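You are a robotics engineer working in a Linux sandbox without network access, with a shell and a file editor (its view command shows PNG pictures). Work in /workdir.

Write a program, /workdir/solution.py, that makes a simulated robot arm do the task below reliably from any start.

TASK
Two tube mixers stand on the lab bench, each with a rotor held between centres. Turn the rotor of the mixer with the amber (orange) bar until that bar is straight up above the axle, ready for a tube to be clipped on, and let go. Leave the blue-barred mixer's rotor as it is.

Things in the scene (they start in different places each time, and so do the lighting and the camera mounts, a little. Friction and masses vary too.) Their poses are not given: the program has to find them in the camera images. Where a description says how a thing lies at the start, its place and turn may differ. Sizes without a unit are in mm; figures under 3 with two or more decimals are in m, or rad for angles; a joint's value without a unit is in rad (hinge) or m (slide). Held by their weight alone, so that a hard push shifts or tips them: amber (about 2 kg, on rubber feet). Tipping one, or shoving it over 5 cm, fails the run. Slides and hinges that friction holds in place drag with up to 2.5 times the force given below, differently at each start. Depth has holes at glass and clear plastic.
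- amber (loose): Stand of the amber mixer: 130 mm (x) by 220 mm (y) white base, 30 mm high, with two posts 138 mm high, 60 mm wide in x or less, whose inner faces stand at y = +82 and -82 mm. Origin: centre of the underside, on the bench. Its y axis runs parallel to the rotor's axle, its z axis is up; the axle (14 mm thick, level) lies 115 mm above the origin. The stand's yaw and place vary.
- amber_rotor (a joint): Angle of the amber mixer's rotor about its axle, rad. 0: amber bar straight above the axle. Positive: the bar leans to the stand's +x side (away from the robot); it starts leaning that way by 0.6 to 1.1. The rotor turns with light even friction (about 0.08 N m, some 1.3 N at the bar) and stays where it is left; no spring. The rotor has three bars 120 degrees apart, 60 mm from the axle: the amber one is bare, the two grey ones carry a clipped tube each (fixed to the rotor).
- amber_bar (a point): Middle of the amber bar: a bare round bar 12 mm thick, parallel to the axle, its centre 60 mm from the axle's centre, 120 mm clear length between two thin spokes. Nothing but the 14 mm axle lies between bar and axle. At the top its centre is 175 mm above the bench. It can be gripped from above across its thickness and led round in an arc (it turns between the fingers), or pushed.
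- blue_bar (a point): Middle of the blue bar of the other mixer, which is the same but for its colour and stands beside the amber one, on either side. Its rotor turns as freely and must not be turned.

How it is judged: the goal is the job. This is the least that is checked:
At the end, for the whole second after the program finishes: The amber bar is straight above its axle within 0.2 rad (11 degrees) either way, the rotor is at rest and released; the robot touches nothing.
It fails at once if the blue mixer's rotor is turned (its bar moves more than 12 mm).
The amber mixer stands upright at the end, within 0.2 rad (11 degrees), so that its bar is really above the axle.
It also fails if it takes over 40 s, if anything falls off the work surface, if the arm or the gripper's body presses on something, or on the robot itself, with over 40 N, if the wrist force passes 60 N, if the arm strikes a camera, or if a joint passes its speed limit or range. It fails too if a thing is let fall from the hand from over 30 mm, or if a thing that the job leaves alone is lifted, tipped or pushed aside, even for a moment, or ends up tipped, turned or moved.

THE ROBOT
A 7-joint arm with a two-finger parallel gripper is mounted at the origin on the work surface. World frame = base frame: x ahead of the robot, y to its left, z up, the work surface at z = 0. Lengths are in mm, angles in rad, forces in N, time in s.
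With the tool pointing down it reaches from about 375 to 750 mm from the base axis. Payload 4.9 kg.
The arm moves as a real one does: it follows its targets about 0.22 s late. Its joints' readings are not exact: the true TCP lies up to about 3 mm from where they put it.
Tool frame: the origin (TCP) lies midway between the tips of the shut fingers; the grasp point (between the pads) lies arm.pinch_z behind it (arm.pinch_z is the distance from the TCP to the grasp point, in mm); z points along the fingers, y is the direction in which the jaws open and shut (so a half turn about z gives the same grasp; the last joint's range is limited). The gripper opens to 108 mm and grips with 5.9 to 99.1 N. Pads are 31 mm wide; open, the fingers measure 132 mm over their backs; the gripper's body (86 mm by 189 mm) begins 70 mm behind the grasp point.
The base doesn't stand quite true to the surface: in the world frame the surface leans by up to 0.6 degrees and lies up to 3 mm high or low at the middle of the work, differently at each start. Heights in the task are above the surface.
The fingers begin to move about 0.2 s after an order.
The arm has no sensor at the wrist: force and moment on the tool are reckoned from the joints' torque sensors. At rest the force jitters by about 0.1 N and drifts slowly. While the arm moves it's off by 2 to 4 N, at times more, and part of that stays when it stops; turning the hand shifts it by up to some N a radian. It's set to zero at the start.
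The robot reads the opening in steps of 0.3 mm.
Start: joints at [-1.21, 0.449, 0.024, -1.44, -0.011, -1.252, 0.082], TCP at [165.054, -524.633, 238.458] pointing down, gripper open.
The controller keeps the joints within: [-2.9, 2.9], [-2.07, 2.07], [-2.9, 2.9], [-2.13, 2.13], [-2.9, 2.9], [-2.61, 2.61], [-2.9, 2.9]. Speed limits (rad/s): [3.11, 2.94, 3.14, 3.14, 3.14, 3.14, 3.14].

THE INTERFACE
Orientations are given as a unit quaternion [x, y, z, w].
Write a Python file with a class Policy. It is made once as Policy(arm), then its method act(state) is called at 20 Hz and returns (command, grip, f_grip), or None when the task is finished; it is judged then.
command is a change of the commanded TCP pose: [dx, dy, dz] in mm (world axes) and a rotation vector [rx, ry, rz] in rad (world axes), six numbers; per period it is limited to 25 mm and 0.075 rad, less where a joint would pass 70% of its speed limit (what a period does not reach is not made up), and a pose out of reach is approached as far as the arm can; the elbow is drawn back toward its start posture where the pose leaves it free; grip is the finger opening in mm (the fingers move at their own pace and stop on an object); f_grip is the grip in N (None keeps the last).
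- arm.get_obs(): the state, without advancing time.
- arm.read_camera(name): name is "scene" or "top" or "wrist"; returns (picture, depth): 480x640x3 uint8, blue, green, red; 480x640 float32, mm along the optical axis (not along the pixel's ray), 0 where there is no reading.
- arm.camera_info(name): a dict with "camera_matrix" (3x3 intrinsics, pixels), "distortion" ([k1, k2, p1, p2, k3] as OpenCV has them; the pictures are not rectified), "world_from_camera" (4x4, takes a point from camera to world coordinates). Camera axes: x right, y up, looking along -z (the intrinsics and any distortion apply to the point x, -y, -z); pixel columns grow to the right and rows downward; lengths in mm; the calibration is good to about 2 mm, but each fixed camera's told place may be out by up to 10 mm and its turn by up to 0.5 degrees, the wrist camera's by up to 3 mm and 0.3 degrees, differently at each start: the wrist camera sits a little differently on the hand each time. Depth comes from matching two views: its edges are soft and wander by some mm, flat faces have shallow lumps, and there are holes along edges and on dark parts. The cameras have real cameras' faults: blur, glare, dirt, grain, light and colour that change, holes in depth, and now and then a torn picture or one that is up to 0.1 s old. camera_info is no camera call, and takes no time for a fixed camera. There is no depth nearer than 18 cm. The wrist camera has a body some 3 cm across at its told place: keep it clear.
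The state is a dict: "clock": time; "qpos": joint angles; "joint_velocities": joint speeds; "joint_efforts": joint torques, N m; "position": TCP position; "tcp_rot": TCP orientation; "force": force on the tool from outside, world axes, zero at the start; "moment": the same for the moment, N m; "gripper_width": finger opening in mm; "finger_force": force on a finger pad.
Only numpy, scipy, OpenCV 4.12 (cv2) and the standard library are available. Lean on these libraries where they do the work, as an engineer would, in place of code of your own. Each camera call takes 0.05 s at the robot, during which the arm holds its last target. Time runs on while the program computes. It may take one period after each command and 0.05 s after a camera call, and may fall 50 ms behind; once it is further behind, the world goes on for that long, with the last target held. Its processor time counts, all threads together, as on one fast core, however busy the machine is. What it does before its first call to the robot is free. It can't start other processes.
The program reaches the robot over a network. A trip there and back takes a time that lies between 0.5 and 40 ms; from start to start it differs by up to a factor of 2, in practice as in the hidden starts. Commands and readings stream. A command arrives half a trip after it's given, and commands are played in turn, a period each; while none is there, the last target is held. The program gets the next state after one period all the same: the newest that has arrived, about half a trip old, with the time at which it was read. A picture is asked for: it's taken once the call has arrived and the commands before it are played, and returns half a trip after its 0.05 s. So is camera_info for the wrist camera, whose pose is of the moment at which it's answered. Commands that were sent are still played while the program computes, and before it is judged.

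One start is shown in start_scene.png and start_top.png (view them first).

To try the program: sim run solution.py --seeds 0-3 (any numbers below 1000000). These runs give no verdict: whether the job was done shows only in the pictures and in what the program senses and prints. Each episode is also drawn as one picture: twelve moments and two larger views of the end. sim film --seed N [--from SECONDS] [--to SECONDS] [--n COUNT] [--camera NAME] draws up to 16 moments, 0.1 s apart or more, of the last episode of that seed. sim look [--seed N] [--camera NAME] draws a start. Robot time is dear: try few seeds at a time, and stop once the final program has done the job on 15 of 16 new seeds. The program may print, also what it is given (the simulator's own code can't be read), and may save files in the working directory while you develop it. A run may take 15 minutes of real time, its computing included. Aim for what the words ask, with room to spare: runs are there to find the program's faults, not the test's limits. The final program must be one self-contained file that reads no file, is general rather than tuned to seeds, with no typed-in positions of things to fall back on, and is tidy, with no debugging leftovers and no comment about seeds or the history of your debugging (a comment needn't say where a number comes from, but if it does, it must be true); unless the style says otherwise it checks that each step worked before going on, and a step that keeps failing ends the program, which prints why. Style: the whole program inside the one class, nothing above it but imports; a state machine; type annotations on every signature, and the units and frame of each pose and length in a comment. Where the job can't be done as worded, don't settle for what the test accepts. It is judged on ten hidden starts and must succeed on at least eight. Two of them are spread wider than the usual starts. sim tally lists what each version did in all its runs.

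View /workdir/start_scene.png

View /workdir/start_top.png

```bash
cd /workdir; ls -la; sim --help; sim run --help; sim look --help; sim film --help; python3 -c "import numpy,scipy,cv2;print(numpy.__version__,scipy.__version__,cv2.__version__)"; nproc
```

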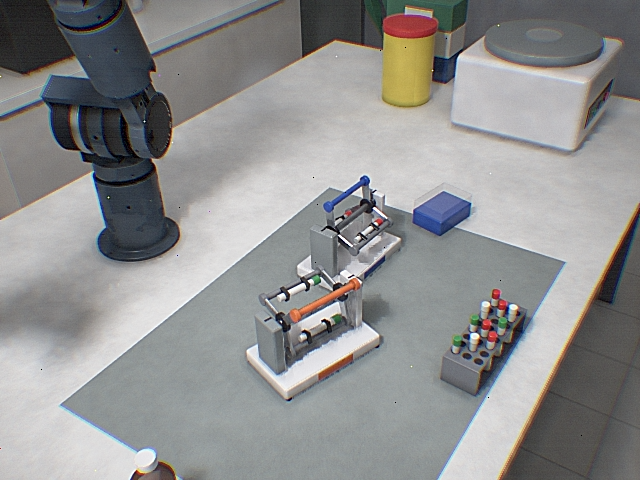

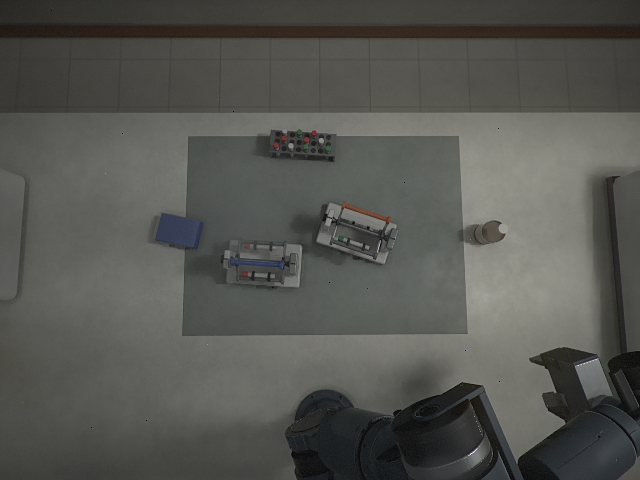

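```text
total 824
drwxr-xr-x  3 agent agent   4096 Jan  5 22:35 .
drwxr-xr-x 23 root  root    4096 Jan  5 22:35 ..
drwxr-xr-x  2 agent agent   4096 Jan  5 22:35 pics
-rw-r--r--  1 agent agent 476116 Jan  1  1970 start_scene.png
-rw-r--r--  1 agent agent 350489 Jan  1  1970 start_top.png
usage: sim [-h] {run,look,film,tally} ...

positional arguments:
  {run,look,film,tally}

options:
  -h, --help            show this help message and exit
usage: sim run [-h] [--seeds SEEDS] [--film] program

positional arguments:
  program

options:
  -h, --help     show this help message and exit
  --seeds SEEDS
  --film
usage: sim look [-h] [--seed SEED] [--camera CAMERA]

options:
  -h, --help       show this help message and exit
  --seed SEED
  --camera CAMERA
usage: sim film [-h] [--seed SEED] [--from START] [--to STOP] [--n N]
                [--camera CAMERA]

options:
  -h, --help       show this help message and exit
  --seed SEED
  --from START
  --to STOP
  --n N
  --camera CAMERA
2.3.5 1.16.1 4.12.0
4
```

```bash
cd /workdir; mkdir -p data; cat > probe.py <<'E'
import numpy as np, pickle, time, os
class Policy:
    def __init__(s, arm):
        s.arm=arm
    def act(s, st):
        d={'st':st,'pinch':s.arm.pinch_z}
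        for n in ('scene','top','wrist'):
            d[n]=(s.arm.read_camera(n), s.arm.camera_info(n))
            print(n,d[n][1])
        print(st, s.arm.pinch_z, [a for a in dir(s.arm) if a[0]!='_'])
        pickle.dump(d,open('data/p_%d.pkl'%int(abs(d['top'][1]['world_from_camera'][0][3])*1000),'wb'))
        return None
E
sim run probe.py --seeds 0-3; ls data pics
```

```text
seed 0: ran (1.56 s)
  peaks (forces smoothed over 0.04 s; joint_speed as a share of its limit): {'wrist_N': 0.03, 'joint_speed': 0.0}
  printed:
    scene {'camera_matrix': array([[662.2,   0. , 337.2],
           [  0. , 662.2, 257.1],
           [  0. ,   0. ,   1. ]]), 'distortion': array([0.0486, 0.    , 0.    , 0.    , 0.    ]), 'world_from_camera': array([[ 8.44133615e-01, -3.36099985e-01,  4.17702334e-01,
             1.04966256e+03],
           [ 5.36121414e-01,  5.24083205e-01, -6.61748158e-01,
            -8.31923610e+02],
           [ 3.50276854e-03,  7.82543030e-01,  6.22586650e-01,
             9.25455995e+02],
           [ 0.00000000e+00,  0.00000000e+00,  0.00000000e+00,
             1.00000000e+00]])}
    top {'camera_matrix': array([[413.6,   0. , 319.5],
           [  0. , 413.6, 239.5],
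           [  0. ,   0. ,   1. ]]), 'distortion': array([-0.,  0.,  0.,  0.,  0.]), 'world_from_camera': array([[-1.01864243e-02,  9.94925832e-01, -1.00094086e-01,
             4.14321135e+02],
           [-9.99940752e-01, -1.05193771e-02, -2.79915871e-03,
            -1.75018358e+00],
           [-3.83788274e-03,  1.00059642e-01,  9.94974039e-01,
             1.26266090e+03],
           [ 0.00000000e+00,  0.00000000e+00,  0.00000000e+00,
             1.00000000e+00]])}
    wrist {'camera_matrix': array([[454.08      ,   0.        , 312.59333333],
           [  0.        , 454.08      , 238.38      ],
           [  0.        ,   0.        ,   1.        ]]), 'distortion': array([0., 0., 0., 0., 0.]), 'world_from_camera': array([[-9.53970687e-01,  2.91936469e-01,  6.86514908e-02,
             1.64154163e+02],
           [-2.99899673e-01, -9.28379483e-01, -2.19480571e-01,
            -5.98048402e+02],
           [-3.39747331e-04, -2.29966590e-01,  9.73198465e-01,
             4.27952449e+02],
           [ 0.00000000e+00,  0.00000000e+00,  0.00000000e+00,
             1.00000000e+00]])}
    {'clock': 0.0, 'qpos': array([-1.20980023,  0.44992394,  0.02435273, -1.4405685 , -0.01105292,
           -1.25233675,  0.08160444]), 'joint_velocities': array([-0.00338304, -0.0015118 , -0.00308998, -0.00014919,  0.00188411,
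            0.00515392,  0.00028517]), 'joint_efforts': array([-1.32442197e-01, -3.96236166e+01, -2.07465559e+00,  1.48399079e+01,
           -8.76209124e-01,  1.13535850e-02,  2.02706706e-02]), 'position': array([ 165.01570446, -524.4169699 ,  237.98245789]), 'tcp_rot': array([ 8.06255657e-01, -5.91566996e-01, -4.43935473e-04, -3.29829446e-04]), 'force': array([0., 0., 0.]), 'moment': array([-0.00323543, -0.00209279, -0.0048666 ]), 'finger_force': 0.0, 'gripper_width': 107.625} 11.5 ['Unreachable', 'camera_info', 'get_obs', 'pinch_z', 'read_camera']
seed 1: ran (1.56 s)
  peaks (forces smoothed over 0.04 s; joint_speed as a share of its limit): {'wrist_N': 0.04, 'joint_speed': 0.0}
  printed:
    scene {'camera_matrix': array([[662.2,   0. , 337.2],
           [  0. , 662.2, 257.1],
           [  0. ,   0. ,   1. ]]), 'distortion': array([0.0486, 0.    , 0.    , 0.    , 0.    ]), 'world_from_camera': array([[ 8.47354683e-01, -3.18884843e-01,  4.24620416e-01,
             1.06133146e+03],
           [ 5.31025212e-01,  5.06572880e-01, -6.79261468e-01,
            -8.46521806e+02],
           [ 1.50499947e-03,  8.01059532e-01,  5.98582793e-01,
             8.81236651e+02],
           [ 0.00000000e+00,  0.00000000e+00,  0.00000000e+00,
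             1.00000000e+00]])}
    top {'camera_matrix': array([[413.6,   0. , 319.5],
           [  0. , 413.6, 239.5],
           [  0. ,   0. ,   1. ]]), 'distortion': array([-0.,  0.,  0.,  0.,  0.]), 'world_from_camera': array([[-1.99844537e-02,  9.94601989e-01, -1.01820945e-01,
             4.02238771e+02],
           [-9.99788525e-01, -2.03743795e-02, -2.79088870e-03,
             1.80611631e+01],
           [-4.85036202e-03,  1.01743638e-01,  9.94798827e-01,
             1.27879726e+03],
           [ 0.00000000e+00,  0.00000000e+00,  0.00000000e+00,
             1.00000000e+00]])}
    wrist {'camera_matrix': array([[454.08      ,   0.        , 312.59333333],
           [  0.        , 454.08      , 238.38      ],
           [  0.        ,   0.        ,   1.        ]]), 'distortion': array([0., 0., 0., 0., 0.]), 'world_from_camera': array([[-9.53974293e-01,  2.91924591e-01,  6.86518897e-02,
             1.64144336e+02],
           [-2.99888205e-01, -9.28383101e-01, -2.19480937e-01,
            -5.98051165e+02],
           [-3.36628357e-04, -2.29967063e-01,  9.73198354e-01,
             4.27951534e+02],
           [ 0.00000000e+00,  0.00000000e+00,  0.00000000e+00,
             1.00000000e+00]])}
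    {'clock': 0.0, 'qpos': array([-1.20980553,  0.44992857,  0.02434436, -1.44057059, -0.01105333,
           -1.25232851,  0.08159883]), 'joint_velocities': array([-0.00295132, -0.00012335,  0.00341092,  0.00269394,  0.0018261 ,
            0.00264359,  0.00123656]), 'joint_efforts': array([ 2.85464495e-01, -3.97241789e+01, -1.90554247e+00,  1.48422578e+01,
           -8.24791293e-01,  1.10650974e-02,  1.99692287e-02]), 'position': array([ 165.00909145, -524.42018388,  237.97962631]), 'tcp_rot': array([ 8.06253563e-01, -5.91569850e-01, -4.44342699e-04, -3.27796327e-04]), 'force': array([0., 0., 0.]), 'moment': array([ 0.00480241, -0.01098768,  0.00325082]), 'finger_force': 0.0, 'gripper_width': 107.625} 11.5 ['Unreachable', 'camera_info', 'get_obs', 'pinch_z', 'read_camera']
seed 2: ran (1.56 s)
  peaks (forces smoothed over 0.04 s; joint_speed as a share of its limit): {'wrist_N': 0.02, 'joint_speed': 0.0}
  printed:
    scene {'camera_matrix': array([[662.2,   0. , 337.2],
           [  0. , 662.2, 257.1],
           [  0. ,   0. ,   1. ]]), 'distortion': array([0.0486, 0.    , 0.    , 0.    , 0.    ]), 'world_from_camera': array([[ 8.43708394e-01, -3.26025136e-01,  4.26454871e-01,
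             1.06592603e+03],
           [ 5.36646248e-01,  5.31397813e-01, -6.55459509e-01,
            -8.23670388e+02],
           [-1.29209103e-02,  7.81872096e-01,  6.23304962e-01,
             9.03942870e+02],
           [ 0.00000000e+00,  0.00000000e+00,  0.00000000e+00,
             1.00000000e+00]])}
    top {'camera_matrix': array([[413.6,   0. , 319.5],
           [  0. , 413.6, 239.5],
           [  0. ,   0. ,   1. ]]), 'distortion': array([-0.,  0.,  0.,  0.,  0.]), 'world_from_camera': array([[ 1.38657821e-02,  9.93953289e-01, -1.08924746e-01,
             4.04321350e+02],
           [-9.99735163e-01,  1.57819338e-02,  1.67491331e-02,
             2.34711825e+01],
           [ 1.83668990e-02,  1.08663659e-01,  9.93908882e-01,
             1.28699769e+03],
           [ 0.00000000e+00,  0.00000000e+00,  0.00000000e+00,
             1.00000000e+00]])}
    wrist {'camera_matrix': array([[454.08      ,   0.        , 312.59333333],
           [  0.        , 454.08      , 238.38      ],
           [  0.        ,   0.        ,   1.        ]]), 'distortion': array([0., 0., 0., 0., 0.]), 'world_from_camera': array([[-9.53970084e-01,  2.91938615e-01,  6.86507453e-02,
             1.64150309e+02],
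           [-2.99901589e-01, -9.28378850e-01, -2.19480633e-01,
            -5.98051059e+02],
           [-3.40971853e-04, -2.29966425e-01,  9.73198503e-01,
             4.27951827e+02],
           [ 0.00000000e+00,  0.00000000e+00,  0.00000000e+00,
             1.00000000e+00]])}
    {'clock': 0.0, 'qpos': array([-1.20979172,  0.4499262 ,  0.02435164, -1.44056884, -0.01105446,
           -1.25232715,  0.08160077]), 'joint_velocities': array([ 0.00210877,  0.00117715,  0.00180372, -0.00209035,  0.0016422 ,
            0.00036556,  0.0002986 ]), 'joint_efforts': array([-2.25893812e-01, -3.95952625e+01, -2.13424173e+00,  1.48446903e+01,
           -8.78102727e-01,  1.48240347e-02, -3.65064864e-03]), 'position': array([ 165.02030176, -524.41876543,  237.98122619]), 'tcp_rot': array([ 8.06259112e-01, -5.91562290e-01, -4.41448804e-04, -3.27193540e-04]), 'force': array([0., 0., 0.]), 'moment': array([ 0.00120947,  0.00630988, -0.0034366 ]), 'finger_force': 0.0, 'gripper_width': 107.625} 11.5 ['Unreachable', 'camera_info', 'get_obs', 'pinch_z', 'read_camera']
seed 3: ran (1.61 s)
  peaks (forces smoothed over 0.04 s; joint_speed as a share of its limit): {'wrist_N': 0.02, 'joint_speed': 0.0}
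  printed:
    scene {'camera_matrix': array([[662.2,   0. , 337.2],
           [  0. , 662.2, 257.1],
           [  0. ,   0. ,   1. ]]), 'distortion': array([0.0486, 0.    , 0.    , 0.    , 0.    ]), 'world_from_camera': array([[ 8.39699139e-01, -3.46378684e-01,  4.18242947e-01,
             1.05900588e+03],
           [ 5.43024065e-01,  5.27767488e-01, -6.53135777e-01,
            -8.34539735e+02],
           [ 5.49728128e-03,  7.75553535e-01,  6.31257867e-01,
             9.11544491e+02],
           [ 0.00000000e+00,  0.00000000e+00,  0.00000000e+00,
             1.00000000e+00]])}
    top {'camera_matrix': array([[413.6,   0. , 319.5],
           [  0. , 413.6, 239.5],
           [  0. ,   0. ,   1. ]]), 'distortion': array([-0.,  0.,  0.,  0.,  0.]), 'world_from_camera': array([[ 2.35924223e-02,  9.96095837e-01, -8.50675045e-02,
             4.06385689e+02],
           [-9.99683313e-01,  2.27606747e-02, -1.07342706e-02,
             1.21515183e+01],
           [-8.75616844e-03,  8.52938122e-02,  9.96317367e-01,
             1.28435075e+03],
           [ 0.00000000e+00,  0.00000000e+00,  0.00000000e+00,
             1.00000000e+00]])}
    wrist {'camera_matrix': array([[454.08      ,   0.        , 312.59333333],
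           [  0.        , 454.08      , 238.38      ],
           [  0.        ,   0.        ,   1.        ]]), 'distortion': array([0., 0., 0., 0., 0.]), 'world_from_camera': array([[-9.53969336e-01,  2.91972011e-01,  6.85189896e-02,
             1.64194085e+02],
           [-2.99903932e-01, -9.28453861e-01, -2.19159894e-01,
            -5.98141317e+02],
           [-3.71834296e-04, -2.29620933e-01,  9.73280067e-01,
             4.28097990e+02],
           [ 0.00000000e+00,  0.00000000e+00,  0.00000000e+00,
             1.00000000e+00]])}
    {'clock': 0.0, 'qpos': array([-1.20979097,  0.44993047,  0.02435188, -1.44024365, -0.0110461 ,
           -1.25232889,  0.08160167]), 'joint_velocities': array([ 0.00050711,  0.00166951, -0.00085721, -0.00118119, -0.00011693,
           -0.00281159, -0.00016703]), 'joint_efforts': array([-3.93872553e-01, -3.98788993e+01, -2.25761184e+00,  1.64536131e+01,
           -8.96508479e-01,  5.51580616e-03,  2.43634206e-02]), 'position': array([ 165.07882427, -524.55825956,  238.09106817]), 'tcp_rot': array([ 8.06257404e-01, -5.91564743e-01, -3.03681741e-04, -2.46587471e-04]), 'force': array([0., 0., 0.]), 'moment': array([-0.00319621, -0.00444331, -0.00679459]), 'finger_force': 0.0, 'gripper_width': 107.625} 11.5 ['Unreachable', 'camera_info', 'get_obs', 'pinch_z', 'read_camera']
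4 run
data:
p_402238.pkl
p_404321.pkl
p_406385.pkl
p_414321.pkl

pics:
```

```bash
cd /workdir; ls -R . | head -30; cat > v.py <<'E'
import pickle,glob,cv2,numpy as np
from scipy.spatial.transform import Rotation as R
rows=[]
for f in sorted(glob.glob('data/p_*.pkl')):
    d=pickle.load(open(f,'rb'))
    rows.append(np.hstack([d[n][0][0] for n in ('scene','top','wrist')]))
cv2.imwrite('a.png',np.vstack(rows))
T=d['wrist'][1]['world_from_camera'];r=R.from_quat(d['st']['tcp_rot']).as_matrix()
print(r, r.T@T[:3,:3], r.T@(T[:3,3]-d['st']['position']))
rows=[]
for f in sorted(glob.glob('data/p_*.pkl')):
    d=pickle.load(open(f,'rb'))
    im,de=d['top'][0]
    c=cv2.applyColorMap(np.clip((de-1050)/260*255,0,255).astype('u1'),cv2.COLORMAP_TURBO);c[de==0]=0
    rows.append(cv2.resize(np.hstack([im[170:320,190:450],c[170:320,190:450]]),None,fx=3,fy=3,interpolation=0))
cv2.imwrite('b.png',np.vstack(rows))
E
python3 v.py
```

View /workdir/a.png

View /workdir/b.png

```text
.:
data
pics
probe.py
start_scene.png
start_top.png

./data:
p_402238.pkl
p_404321.pkl
p_406385.pkl
p_414321.pkl

./pics:
[[ 3.00096585e-01 -9.53908766e-01 -3.25618543e-04]
 [-9.53908180e-01 -3.00096762e-01  1.05708886e-03]
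 [-1.10608340e-03 -6.61856536e-06 -9.99999388e-01]] [[-2.06218328e-04  9.73452283e-01  2.28889951e-01]
 [ 9.99999923e-01  1.24441610e-04  3.71708511e-04]
 [ 3.33357065e-04  2.28890010e-01 -9.73452234e-01]] [  69.76895699   22.91712921 -190.04742896]
```

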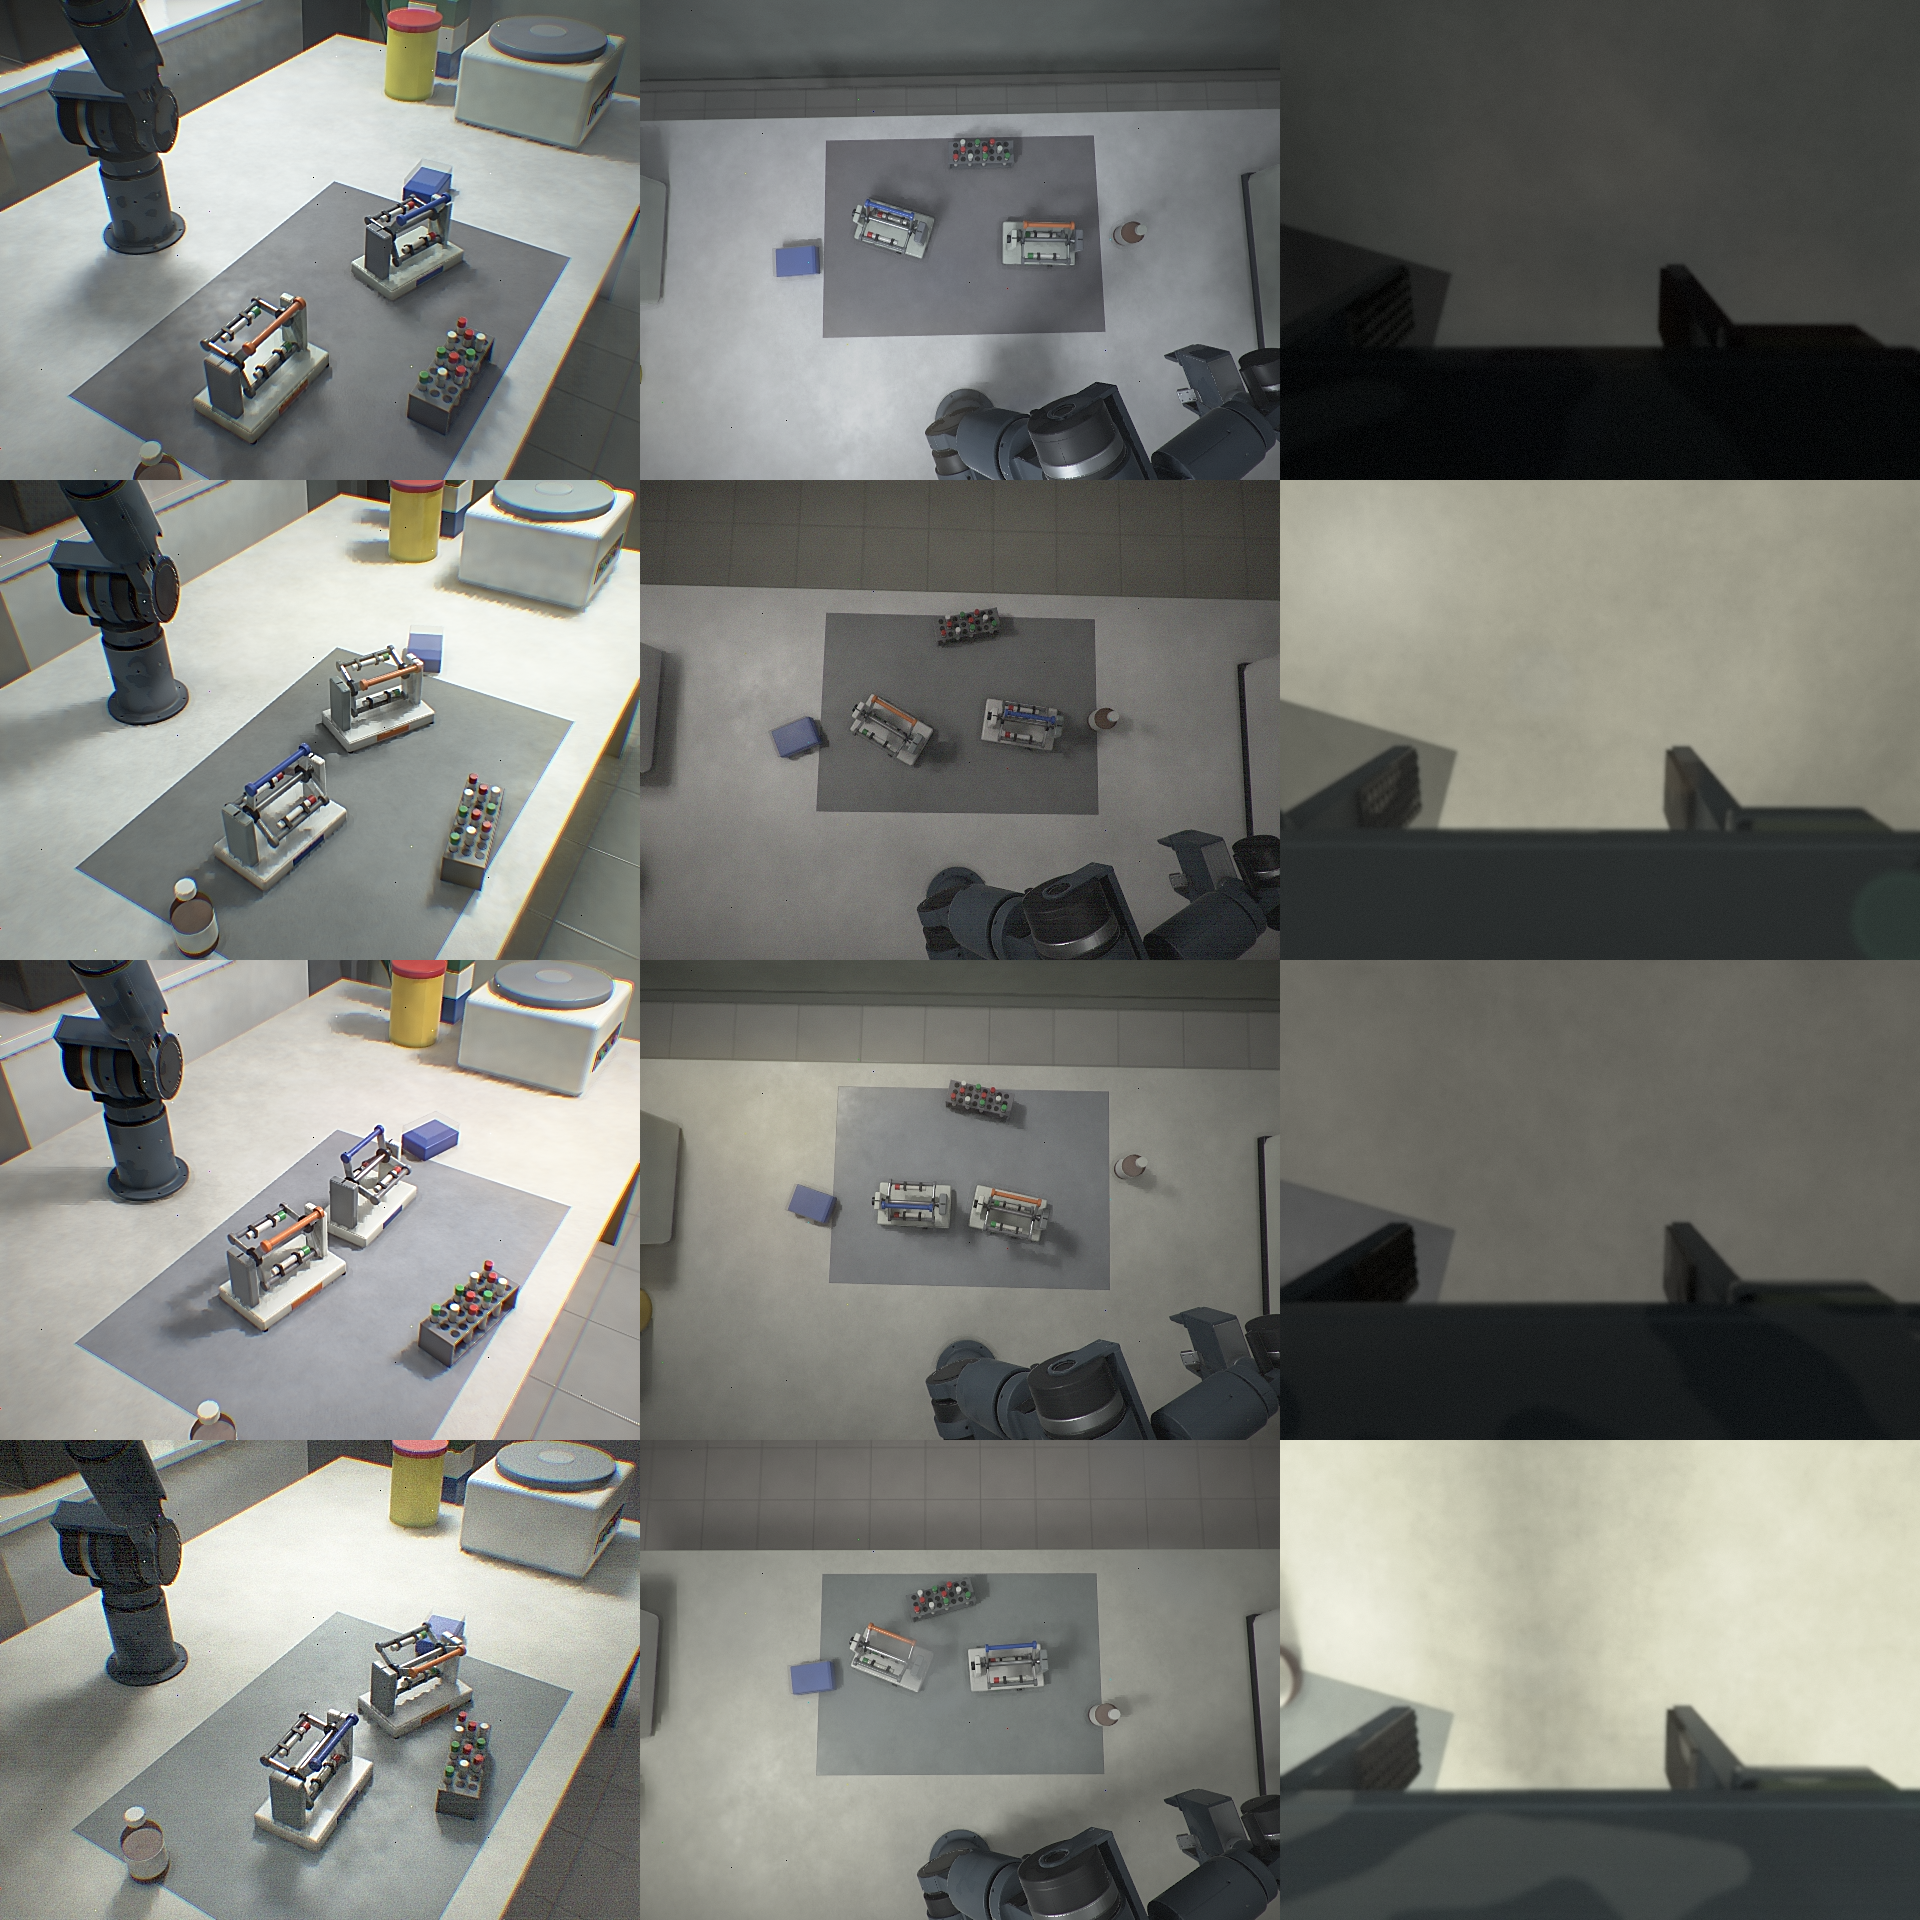

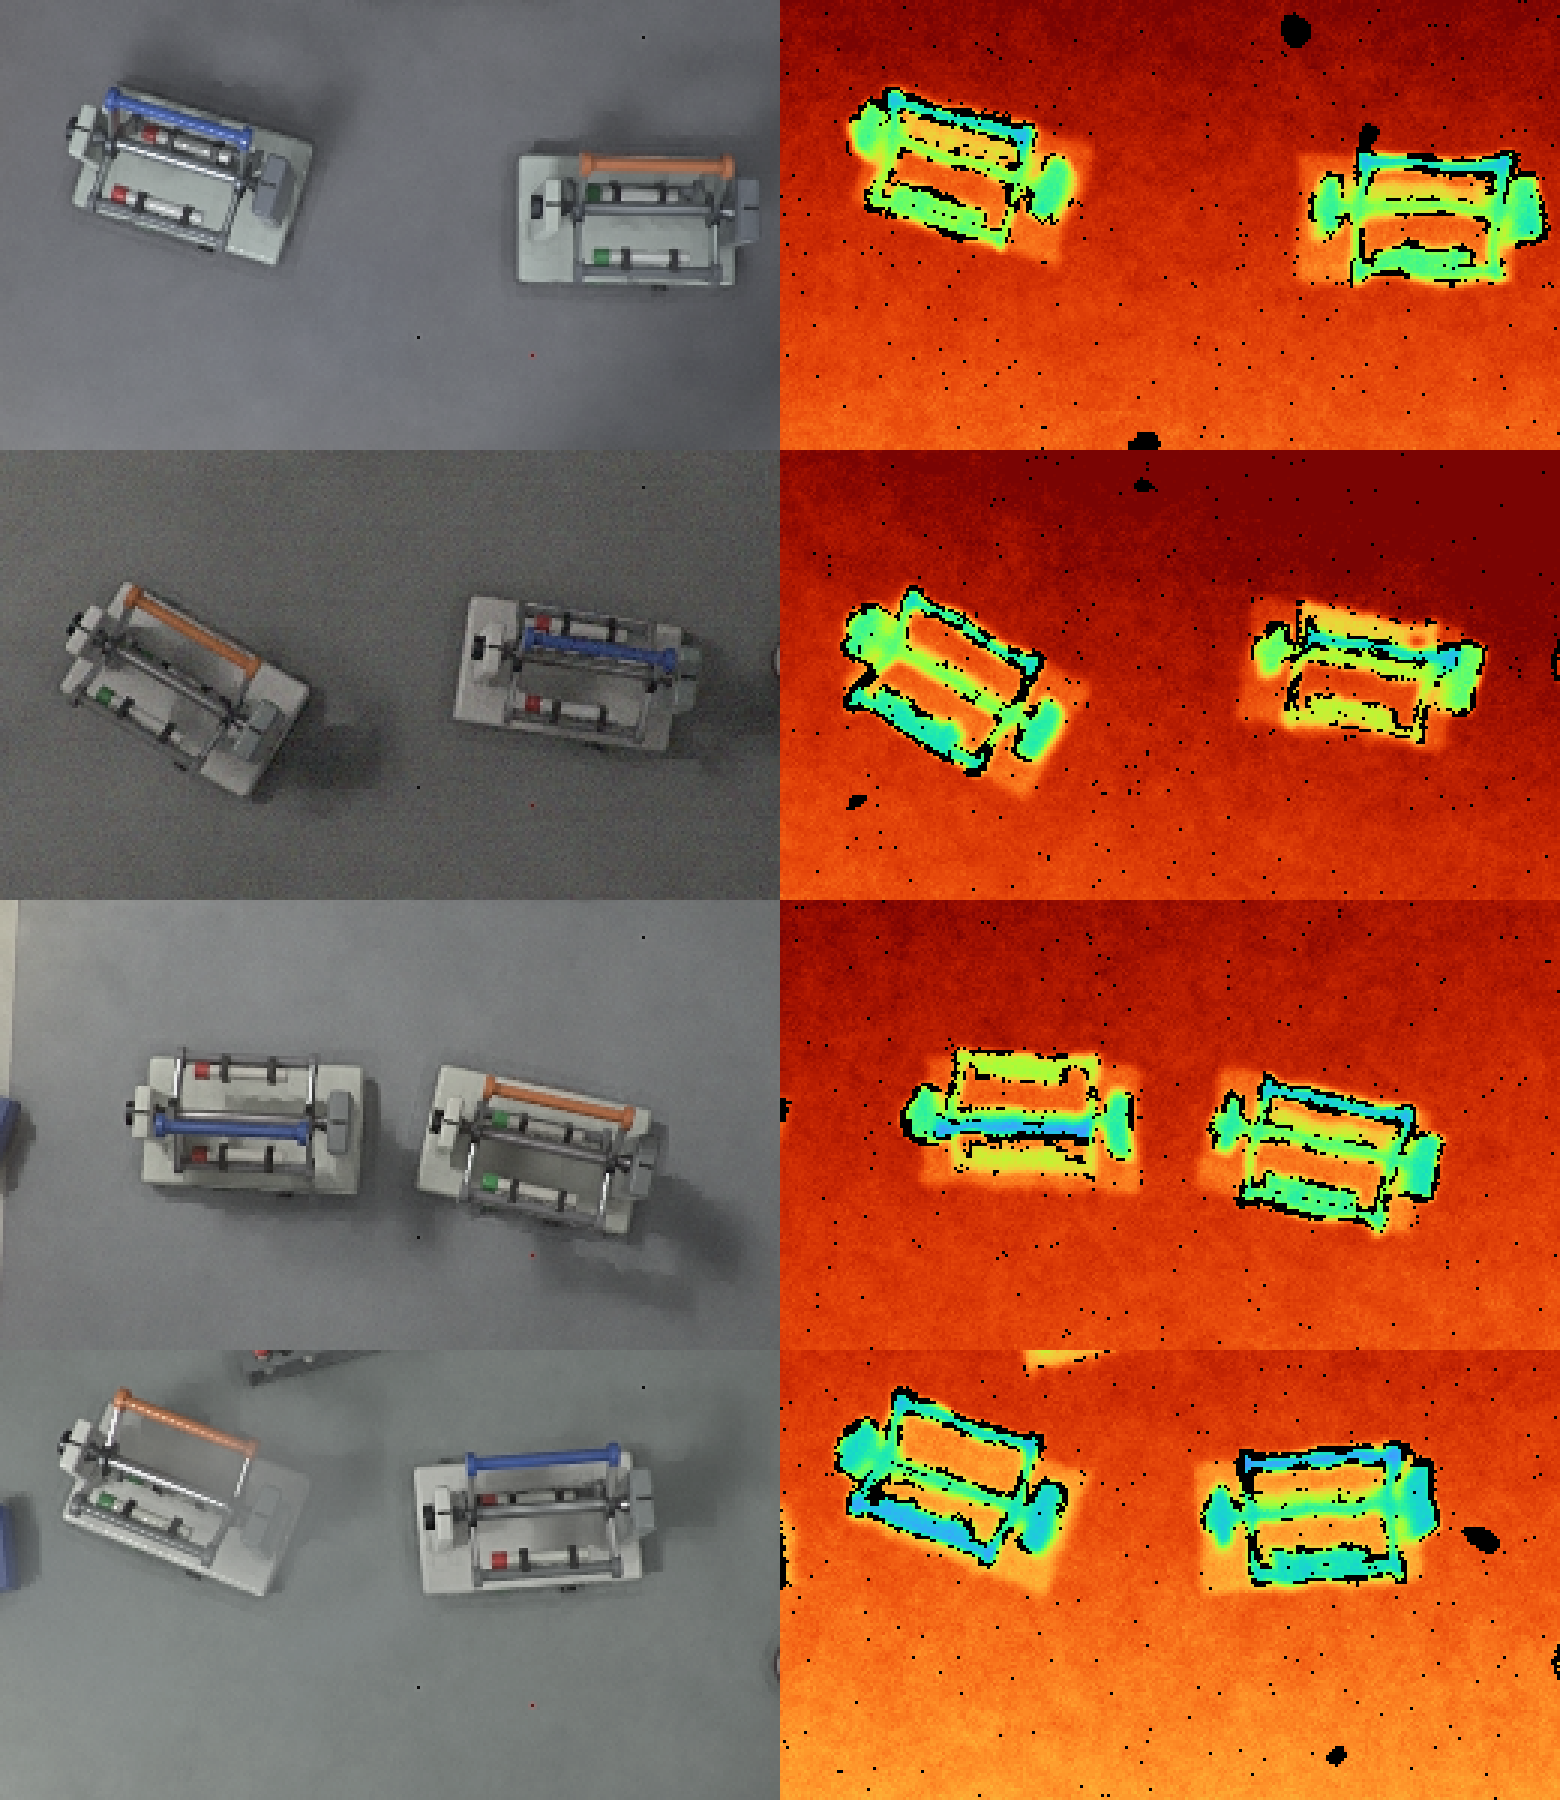

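```bash
cd /workdir; cat > v2.py <<'E'
import pickle,glob,cv2,numpy as np
def cloud(de,info):
    v,u=np.mgrid[:480,:640]
    n=cv2.undistortPoints(np.c_[u.ravel(),v.ravel()].astype('f4')[:,None],info['camera_matrix'],info['distortion'])[:,0]
    T=info['world_from_camera']
    rays=np.c_[n[:,0],-n[:,1],-np.ones(len(n))]@T[:3,:3].T
    return (T[:3,3]+rays*de.reshape(-1,1)).reshape(480,640,3)
if __name__=='__main__':
  for f in sorted(glob.glob('data/p_*.pkl')):
    d=pickle.load(open(f,'rb'))
    for n in('top','scene'):
        (im,de),info=d[n];P=cloud(de,info)
        h=cv2.cvtColor(cv2.GaussianBlur(im,(3,3),0),cv2.COLOR_BGR2HSV)
        m=cv2.inRange(h,(4,60,40),(22,255,255))
        k,l,s,c=cv2.connectedComponentsWithStats(m)
        print(f,n)
        for i in range(1,k):
            q=(l==i)&(de>0)
            if s[i,4]>40 and q.sum()>5:
                p=P[q]
                if 30<np.median(p[:,2])<250: print('  ',s[i],np.median(p,0).round(),np.percentile(p[:,2],[10,75,90]).round(),np.median(h[l==i],0),q.sum())
E
python3 v2.py
```

```text
data/p_402238.pkl top
   [383 220  52  10 299] [ 556. -223.  149.] [116. 156. 163.] [ 10. 114. 144.] 212
data/p_402238.pkl scene
   [409   0  28   7  71] [ 104. 1217.  239.] [235. 242. 244.] [ 15. 111. 128.] 71
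   [386   7  20  10  66] [  23. 1199.  212.] [203. 217. 221.] [  8. 118. 155.] 34
   [387   9  68  25 219] [ 194. 1011.  222.] [178. 225. 227.] [ 12. 120. 120.] 202
   [488  41 104  25 288] [608. 963. 220.] [217. 222. 224.] [ 16. 110. 132.] 287
   [  0  44  81  31 445] [-634.  271.  190.] [186. 192. 195.] [ 13. 124. 140.] 391
   [598  80  14  18  48] [ 739. 1123.  115.] [105. 117. 120.] [17.  75.5 65.5] 43
   [160 160  12  52 164] [ 34.  54. 150.] [ 10. 161. 166.] [ 13.   94.5 153. ] 49
   [243 297  63  56 621] [ 560. -223.  159.] [142. 162. 165.] [ 10. 138. 143.] 566
   [258 300  20  12  47] [ 481. -162.  112.] [107. 115. 117.] [11. 99. 90.] 45
   [203 340  42  27 119] [ 493. -294.  117.] [108. 119. 121.] [ 12. 111. 102.] 106
   [242 369  11  19  62] [ 538. -289.   68.] [59. 77. 82.] [ 13.  105.5 124.5] 54
data/p_404321.pkl top
   [231 215  47  32 287] [556. 190. 144.] [102. 150. 156.] [ 11. 123. 125.] 169
data/p_404321.pkl scene
   [158   0  73  36 124] [-559.  818.  141.] [136. 144. 148.] [ 16.  77. 161.] 121
   [390   0  71  60 438] [ 187. 1081.  209.] [ 29. 233. 237.] [ 17. 128. 128.] 348
   [489  15 115  29 431] [567. 961. 237.] [232. 240. 243.] [ 14. 117. 172.] 429
   [  0  35  78  25 477] [-640.  258.  187.] [182. 191. 195.] [ 17.  95. 121.] 423
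   [593  57  27  47 147] [ 738. 1063.  126.] [ 99. 134. 140.] [ 19.  86. 117.] 143
   [144  83  38 113 468] [ 42.  65. 176.] [ 97. 204. 312.] [ 13.   96.  118.5] 160
   [ 0 84 48 21 94] [-555.  129.  133.] [127. 137. 138.] [ 16.   84.  135.5] 87
   [359 171  63  40 530] [533. 226. 148.] [123. 153. 155.] [ 12.  108.  142.5] 373
   [478 305   9  10  41] [807.  45.  85.] [79. 87. 88.] [  6. 111. 120.] 41
   [470 330  10  10  43] [819. -18.  81.] [71. 86. 90.] [  6. 118. 134.] 41
   [481 341   9  11  51] [847. -37.  84.] [76. 88. 89.] [  7. 121. 132.] 50
   [455 369  35  20 104] [ 857. -100.   55.] [23. 57. 58.] [ 17.   74.  116.5] 92
   [172 406  18  44 184] [ 532. -435.  128.] [118. 131. 132.] [14.  81.5 89.5] 17
data/p_406385.pkl top
   [351 228  51  19 272] [ 512. -135.  159.] [134. 163. 167.] [ 11. 124. 152.] 187
data/p_406385.pkl scene
   [ 309    0  167   91 3963] [175. 983.  95.] [ -6. 157. 189.] [ 22. 144. 171.] 3478
   [473  21 129  32 435] [544. 953. 216.] [212. 218. 220.] [ 14. 112. 194.] 416
   [  0  31  86  25 413] [-630.  257.  166.] [160. 169. 172.] [ 16. 104. 138.] 359
   [591  65  27  47 181] [ 737. 1009.  114.] [ 87. 123. 129.] [ 15.  98. 173.] 174
   [161  80  23  64 235] [  2. 147. 211.] [117. 236. 250.] [ 13.  93. 143.] 58
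   [132 146  43  48 166] [ 49.   7. 167.] [ 54. 169. 171.] [ 14.   80.5 138.5] 84
   [376 191  11  12  60] [495. 228. 107.] [ 90. 113. 115.] [ 7. 92. 61.] 59
   [262 246  63  46 659] [ 506. -110.  152.] [135. 156. 158.] [ 10. 127. 203.] 564
   [476 300  14  24 111] [811.  47.  70.] [55. 75. 80.] [ 13. 106. 135.] 98
   [465 318   7  11  43] [799.  12.  63.] [53. 67. 74.] [ 14.  77. 132.] 41
   [485 327  32  35 201] [862.  35.  40.] [ 8. 51. 54.] [ 11. 113. 123.] 175
   [442 330  14  17  59] [783. -31.  52.] [41. 55. 59.] [ 14.  85. 140.] 44
   [453 346   9   9  41] [814. -69.  76.] [65. 80. 83.] [ 13. 106. 132.] 41
   [439 356  11  10  42] [799. -87.  56.] [54. 57. 58.] [ 12.5  80.  101. ] 42
   [454 359  29  31 120] [838. -83.  43.] [29. 47. 49.] [ 13.  103.5 135.5] 95
   [193 452  23  28 128] [ 625. -486.  130.] [126. 131. 132.] [ 12.5  84.  142. ] 65
data/p_414321.pkl top
   [228 183  47  22 246] [657. 195. 143.] [112. 149. 156.] [ 11.   99.5 160. ] 175
data/p_414321.pkl scene
   [391   0  85  20 307] [ 196. 1015.  245.] [204. 251. 255.] [ 13. 140. 113.] 251
   [ 150   14  243  188 1101] [ 41.  66. 150.] [-74. 226. 251.] [ 14.  93. 174.] 310
   [494  22 109  33 414] [599. 951. 249.] [245. 251. 253.] [ 14.  115.5 173. ] 413
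   [  0  30  80  29 448] [-637.  250.  212.] [209. 215. 218.] [ 15. 126. 127.] 390
   [439  35  24  34 118] [ 210. 1204.   35.] [ 28. 103. 132.] [ 16.  96. 165.] 89
   [595  67  25  39 129] [ 744. 1022.  148.] [123. 155. 159.] [15. 83. 98.] 129
   [585  98  27  38 114] [ 744. 1032.   48.] [37. 54. 63.] [ 17.  78. 117.] 94
   [  2 117   9  24  54] [-561.   60.   74.] [56. 87. 98.] [ 18.   67.  127.5] 53
   [408 205  56  34 428] [632. 188. 159.] [145. 162. 164.] [ 11. 132. 137.] 287
   [420 264  29  20 192] [652. 178.  34.] [25. 38. 41.] [ 12.  126.5  86. ] 192
   [267 319  36  18  85] [ 543. -204.  138.] [131. 141. 143.] [ 11.  96. 102.] 70
   [435 349  11  22  67] [764. -40.  31.] [19. 47. 66.] [ 14.  88. 100.] 58
   [123 385  19  21  91] [ 427. -431.  138.] [136. 139. 139.] [10. 81. 83.] 8
   [132 423  38  19 136] [ 445. -439.   33.] [20. 35. 35.] [ 14.  106.5  80.5] 21
```

```bash
cd /workdir; ls; cat > probe2.py <<'E'
import numpy as np, pickle, cv2
from scipy.spatial.transform import Rotation as R
class Policy:
    def __init__(s, arm):
        s.arm=arm; s.g=s.run()
    def act(s, st):
        s.st=st
        return next(s.g,None)
    def move(s,p,r,T):
        n=int(T*20); dp=p-s.p; dr=(r*s.r.inv()).as_rotvec()
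        t=np.linspace(0,1,n+1); k=np.diff(t*t*(3-2*t))
        for a in k: yield np.r_[dp*a,dr*a],108,20
        s.p,s.r=p,r
        for i in range(12): yield np.zeros(6),108,20
        print(s.st['clock'],(s.st['position']-p).round(2),s.st['qpos'].round(2),s.st['force'].round(1))
    def run(s):
        s.p=s.st['position'].copy(); s.r=R.from_quat(s.st['tcp_rot'])
        d={}
        for n in ('scene','top'): d[n]=(s.arm.read_camera(n), s.arm.camera_info(n))
        (im,de),info=d['top']
        h=cv2.cvtColor(cv2.GaussianBlur(im,(3,3),0),cv2.COLOR_BGR2HSV)
        k,l,st,c=cv2.connectedComponentsWithStats(cv2.inRange(h,(4,70,40),(22,255,255)))
        K=info['camera_matrix'];T=info['world_from_camera'];best=None
        for i in range(1,k):
            if st[i,4]<60: continue
            v,u=np.nonzero(l==i); z=de[v,u]
            if (z>0).sum()<10: continue
            ray=np.c_[(u-K[0,2])/K[0,0],-(v-K[1,2])/K[1,1],-np.ones(len(u))]@T[:3,:3].T
            H=np.percentile((T[2,3]+ray[:,2]*z)[z>0],75)
            p=T[:3,3]+ray*((H-T[2,3])/ray[:,2])[:,None]
            w,V=np.linalg.eigh(np.cov(p[:,:2].T)); w=np.sqrt(12*w)
            if 110<H<200 and w[0]<30 and 80<w[1]<180: best=(p.mean(0),V[:,1]); print(best,w)
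        c,y=best; y=np.r_[y*np.sign(y[1]),0]; x=np.cross(y,[0,0,1])
        rot=R.from_matrix(np.c_[-y,-x,[0,0,-1]])
        yield from s.move(s.p+[0,0,30],s.r,0.4)
        d['w']=[]
        for off,z,T in ((0,260,2.5),(0,220,.6),(-45,240,.6),(45,240,.8)):
            p=c+x*(off-45+23)+y*40; p[2]=z
            yield from s.move(p,rot,T)
            d['w'].append(([s.arm.read_camera('wrist') for i in range(3)],s.arm.camera_info('wrist'),s.st))
        d['c']=c;d['y']=y
        pickle.dump(d,open('data/w_%d.pkl'%int(abs(d['top'][1]['world_from_camera'][0][3])*1000),'wb'))
E
sim run probe2.py --seeds 1-4
cat > v3.py <<'E'
import pickle,glob,cv2,numpy as np
from v2 import cloud
rows=[]
for f in sorted(glob.glob('data/w_*.pkl')):
    d=pickle.load(open(f,'rb'));r=[]
    for j in (0,1):
        fr,info,st=d['w'][j];im,de=fr[0];P=cloud(de,info)
        c=cv2.applyColorMap(np.clip((P[...,2]+10)/200*255,0,255).astype('u1'),cv2.COLORMAP_TURBO);c[de==0]=0
        r+=[im[:400,80:560],c[:400,80:560]]
    rows.append(np.hstack(r))
cv2.imwrite('a.png',np.vstack(rows))
E
python3 v3.py
```

View /workdir/a.png

```text
a.png
b.png
data
pics
probe.py
start_scene.png
start_top.png
v.py
v2.py
seed 1: ran (10.38 s)
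  peaks (forces smoothed over 0.04 s; joint_speed as a share of its limit): {'wrist_N': 0.72, 'joint_speed': 0.26}
  printed:
    (array([ 553.0231936 , -224.32348291,  156.17715623]), array([0.04877638, 0.99880972])) [ 15.0944463  149.53926631]
    1.1417 [ 0.03 -0.15  0.14] [-1.21  0.43  0.03 -1.39 -0.01 -1.33  0.08] [-0.4  1.4 -0.5]
    4.2417 [-0.22 -0.69  0.64] [-0.33  0.45  0.11 -1.38 -0.05 -1.32  1.4 ] [-1.2  1.3 -0.9]
    5.7 [ 0.06 -0.22  0.73] [-0.31  0.48  0.08 -1.44 -0.04 -1.22  1.39] [-1.   0.7  1.5]
    7.1583 [ 0.28 -0.2   0.11] [-0.3   0.39  0.03 -1.53 -0.01 -1.22  1.35] [0.9 0.7 0.1]
    8.8167 [-0.23 -0.21  0.86] [-0.3   0.56  0.09 -1.25 -0.05 -1.33  1.41] [-1.7  0.6  0.4]
seed 2: ran (10.42 s)
  peaks (forces smoothed over 0.04 s; joint_speed as a share of its limit): {'wrist_N': 1.02, 'joint_speed': 0.57}
  printed:
    (array([551.77568763, 186.40842233, 150.3577506 ]), array([0.48907299, 0.87224286])) [ 15.34628843 148.78437672]
    1.15 [ 0.03 -0.16  0.14] [-1.21  0.43  0.03 -1.39 -0.01 -1.33  0.08] [-0.  -1.5  0.3]
    4.25 [-1.01 -2.94  0.94] [ 0.27  0.49  0.32 -1.31 -0.15 -1.37  2.66] [-0.2 -1.6  1.3]
    5.7167 [-1.32 -2.36  0.44] [ 0.33  0.53  0.21 -1.36 -0.11 -1.27  2.63] [-1.4 -1.   1.3]
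    7.1833 [-1.18 -2.72  0.19] [ 0.43  0.47  0.15 -1.4  -0.07 -1.28  2.67] [-0.3 -1.1  0.4]
    8.85 [-1.01 -2.49  0.81] [ 0.32  0.59  0.14 -1.19 -0.08 -1.37  2.54] [ 0.  -2.2 -0.6]
seed 3: ran (10.64 s)
  peaks (forces smoothed over 0.04 s; joint_speed as a share of its limit): {'wrist_N': 0.71, 'joint_speed': 0.33}
  printed:
    (array([ 511.60241212, -129.22441714,  163.18494257]), array([0.19786139, 0.98023001])) [ 14.70056981 148.52804793]
    1.1667 [-0.03 -0.02  0.  ] [-1.21  0.43  0.03 -1.39 -0.01 -1.33  0.08] [ 0.4 -1.  -3.6]
    4.2667 [-0.26 -0.63  0.51] [-0.18  0.32  0.12 -1.56 -0.04 -1.26  1.72] [-0.5 -0.4 -1.2]
    5.7833 [-0.22 -0.06  0.49] [-0.14  0.36  0.07 -1.62 -0.03 -1.16  1.7 ] [ 1.6 -1.2 -1. ]
    7.3 [ 0.09 -0.15 -0.05] [-0.09  0.27  0.01 -1.7  -0.   -1.17  1.69] [-0.1 -2.1 -1.6]
    9.0167 [-0.24  0.13  0.71] [-0.13  0.44  0.04 -1.44 -0.02 -1.26  1.69] [-0.3  0.3 -2. ]
seed 4: ran (10.31 s)
  peaks (forces smoothed over 0.04 s; joint_speed as a share of its limit): {'wrist_N': 1.1, 'joint_speed': 0.51}
  printed:
    (array([645.98173362, 278.62031095, 138.51670443]), array([0.25255048, 0.96758372])) [ 16.71931335 152.60534062]
    1.1333 [ 0.02 -0.12 -0.19] [-1.21  0.43  0.03 -1.39 -0.01 -1.33  0.08] [ 2.6  1.3 -0.9]
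    4.2333 [-24.53 -45.18   1.24] [ 0.31  0.66  0.36 -1.01 -0.22 -1.5   2.45] [0.8 1.5 0.5]
    5.675 [-24.86 -44.57   0.45] [ 0.36  0.69  0.27 -1.07 -0.17 -1.4   2.42] [1.1 2.2 0.6]
    7.1167 [-2.449e+01 -4.476e+01 -4.000e-02] [ 0.43  0.61  0.2  -1.16 -0.11 -1.38  2.44] [2.9 0.8 0.3]
    8.7583 [-24.47 -44.71   1.1 ] [ 0.35  0.79  0.23 -0.83 -0.16 -1.54  2.35] [ 1.   1.4 -1. ]
seed 1 drawn, picture: /workdir/pics/film_8_1.png
seed 2 drawn, picture: /workdir/pics/film_8_2.png
seed 3 drawn, picture: /workdir/pics/film_8_3.png
seed 4 drawn, picture: /workdir/pics/film_8_4.png
4 run
```

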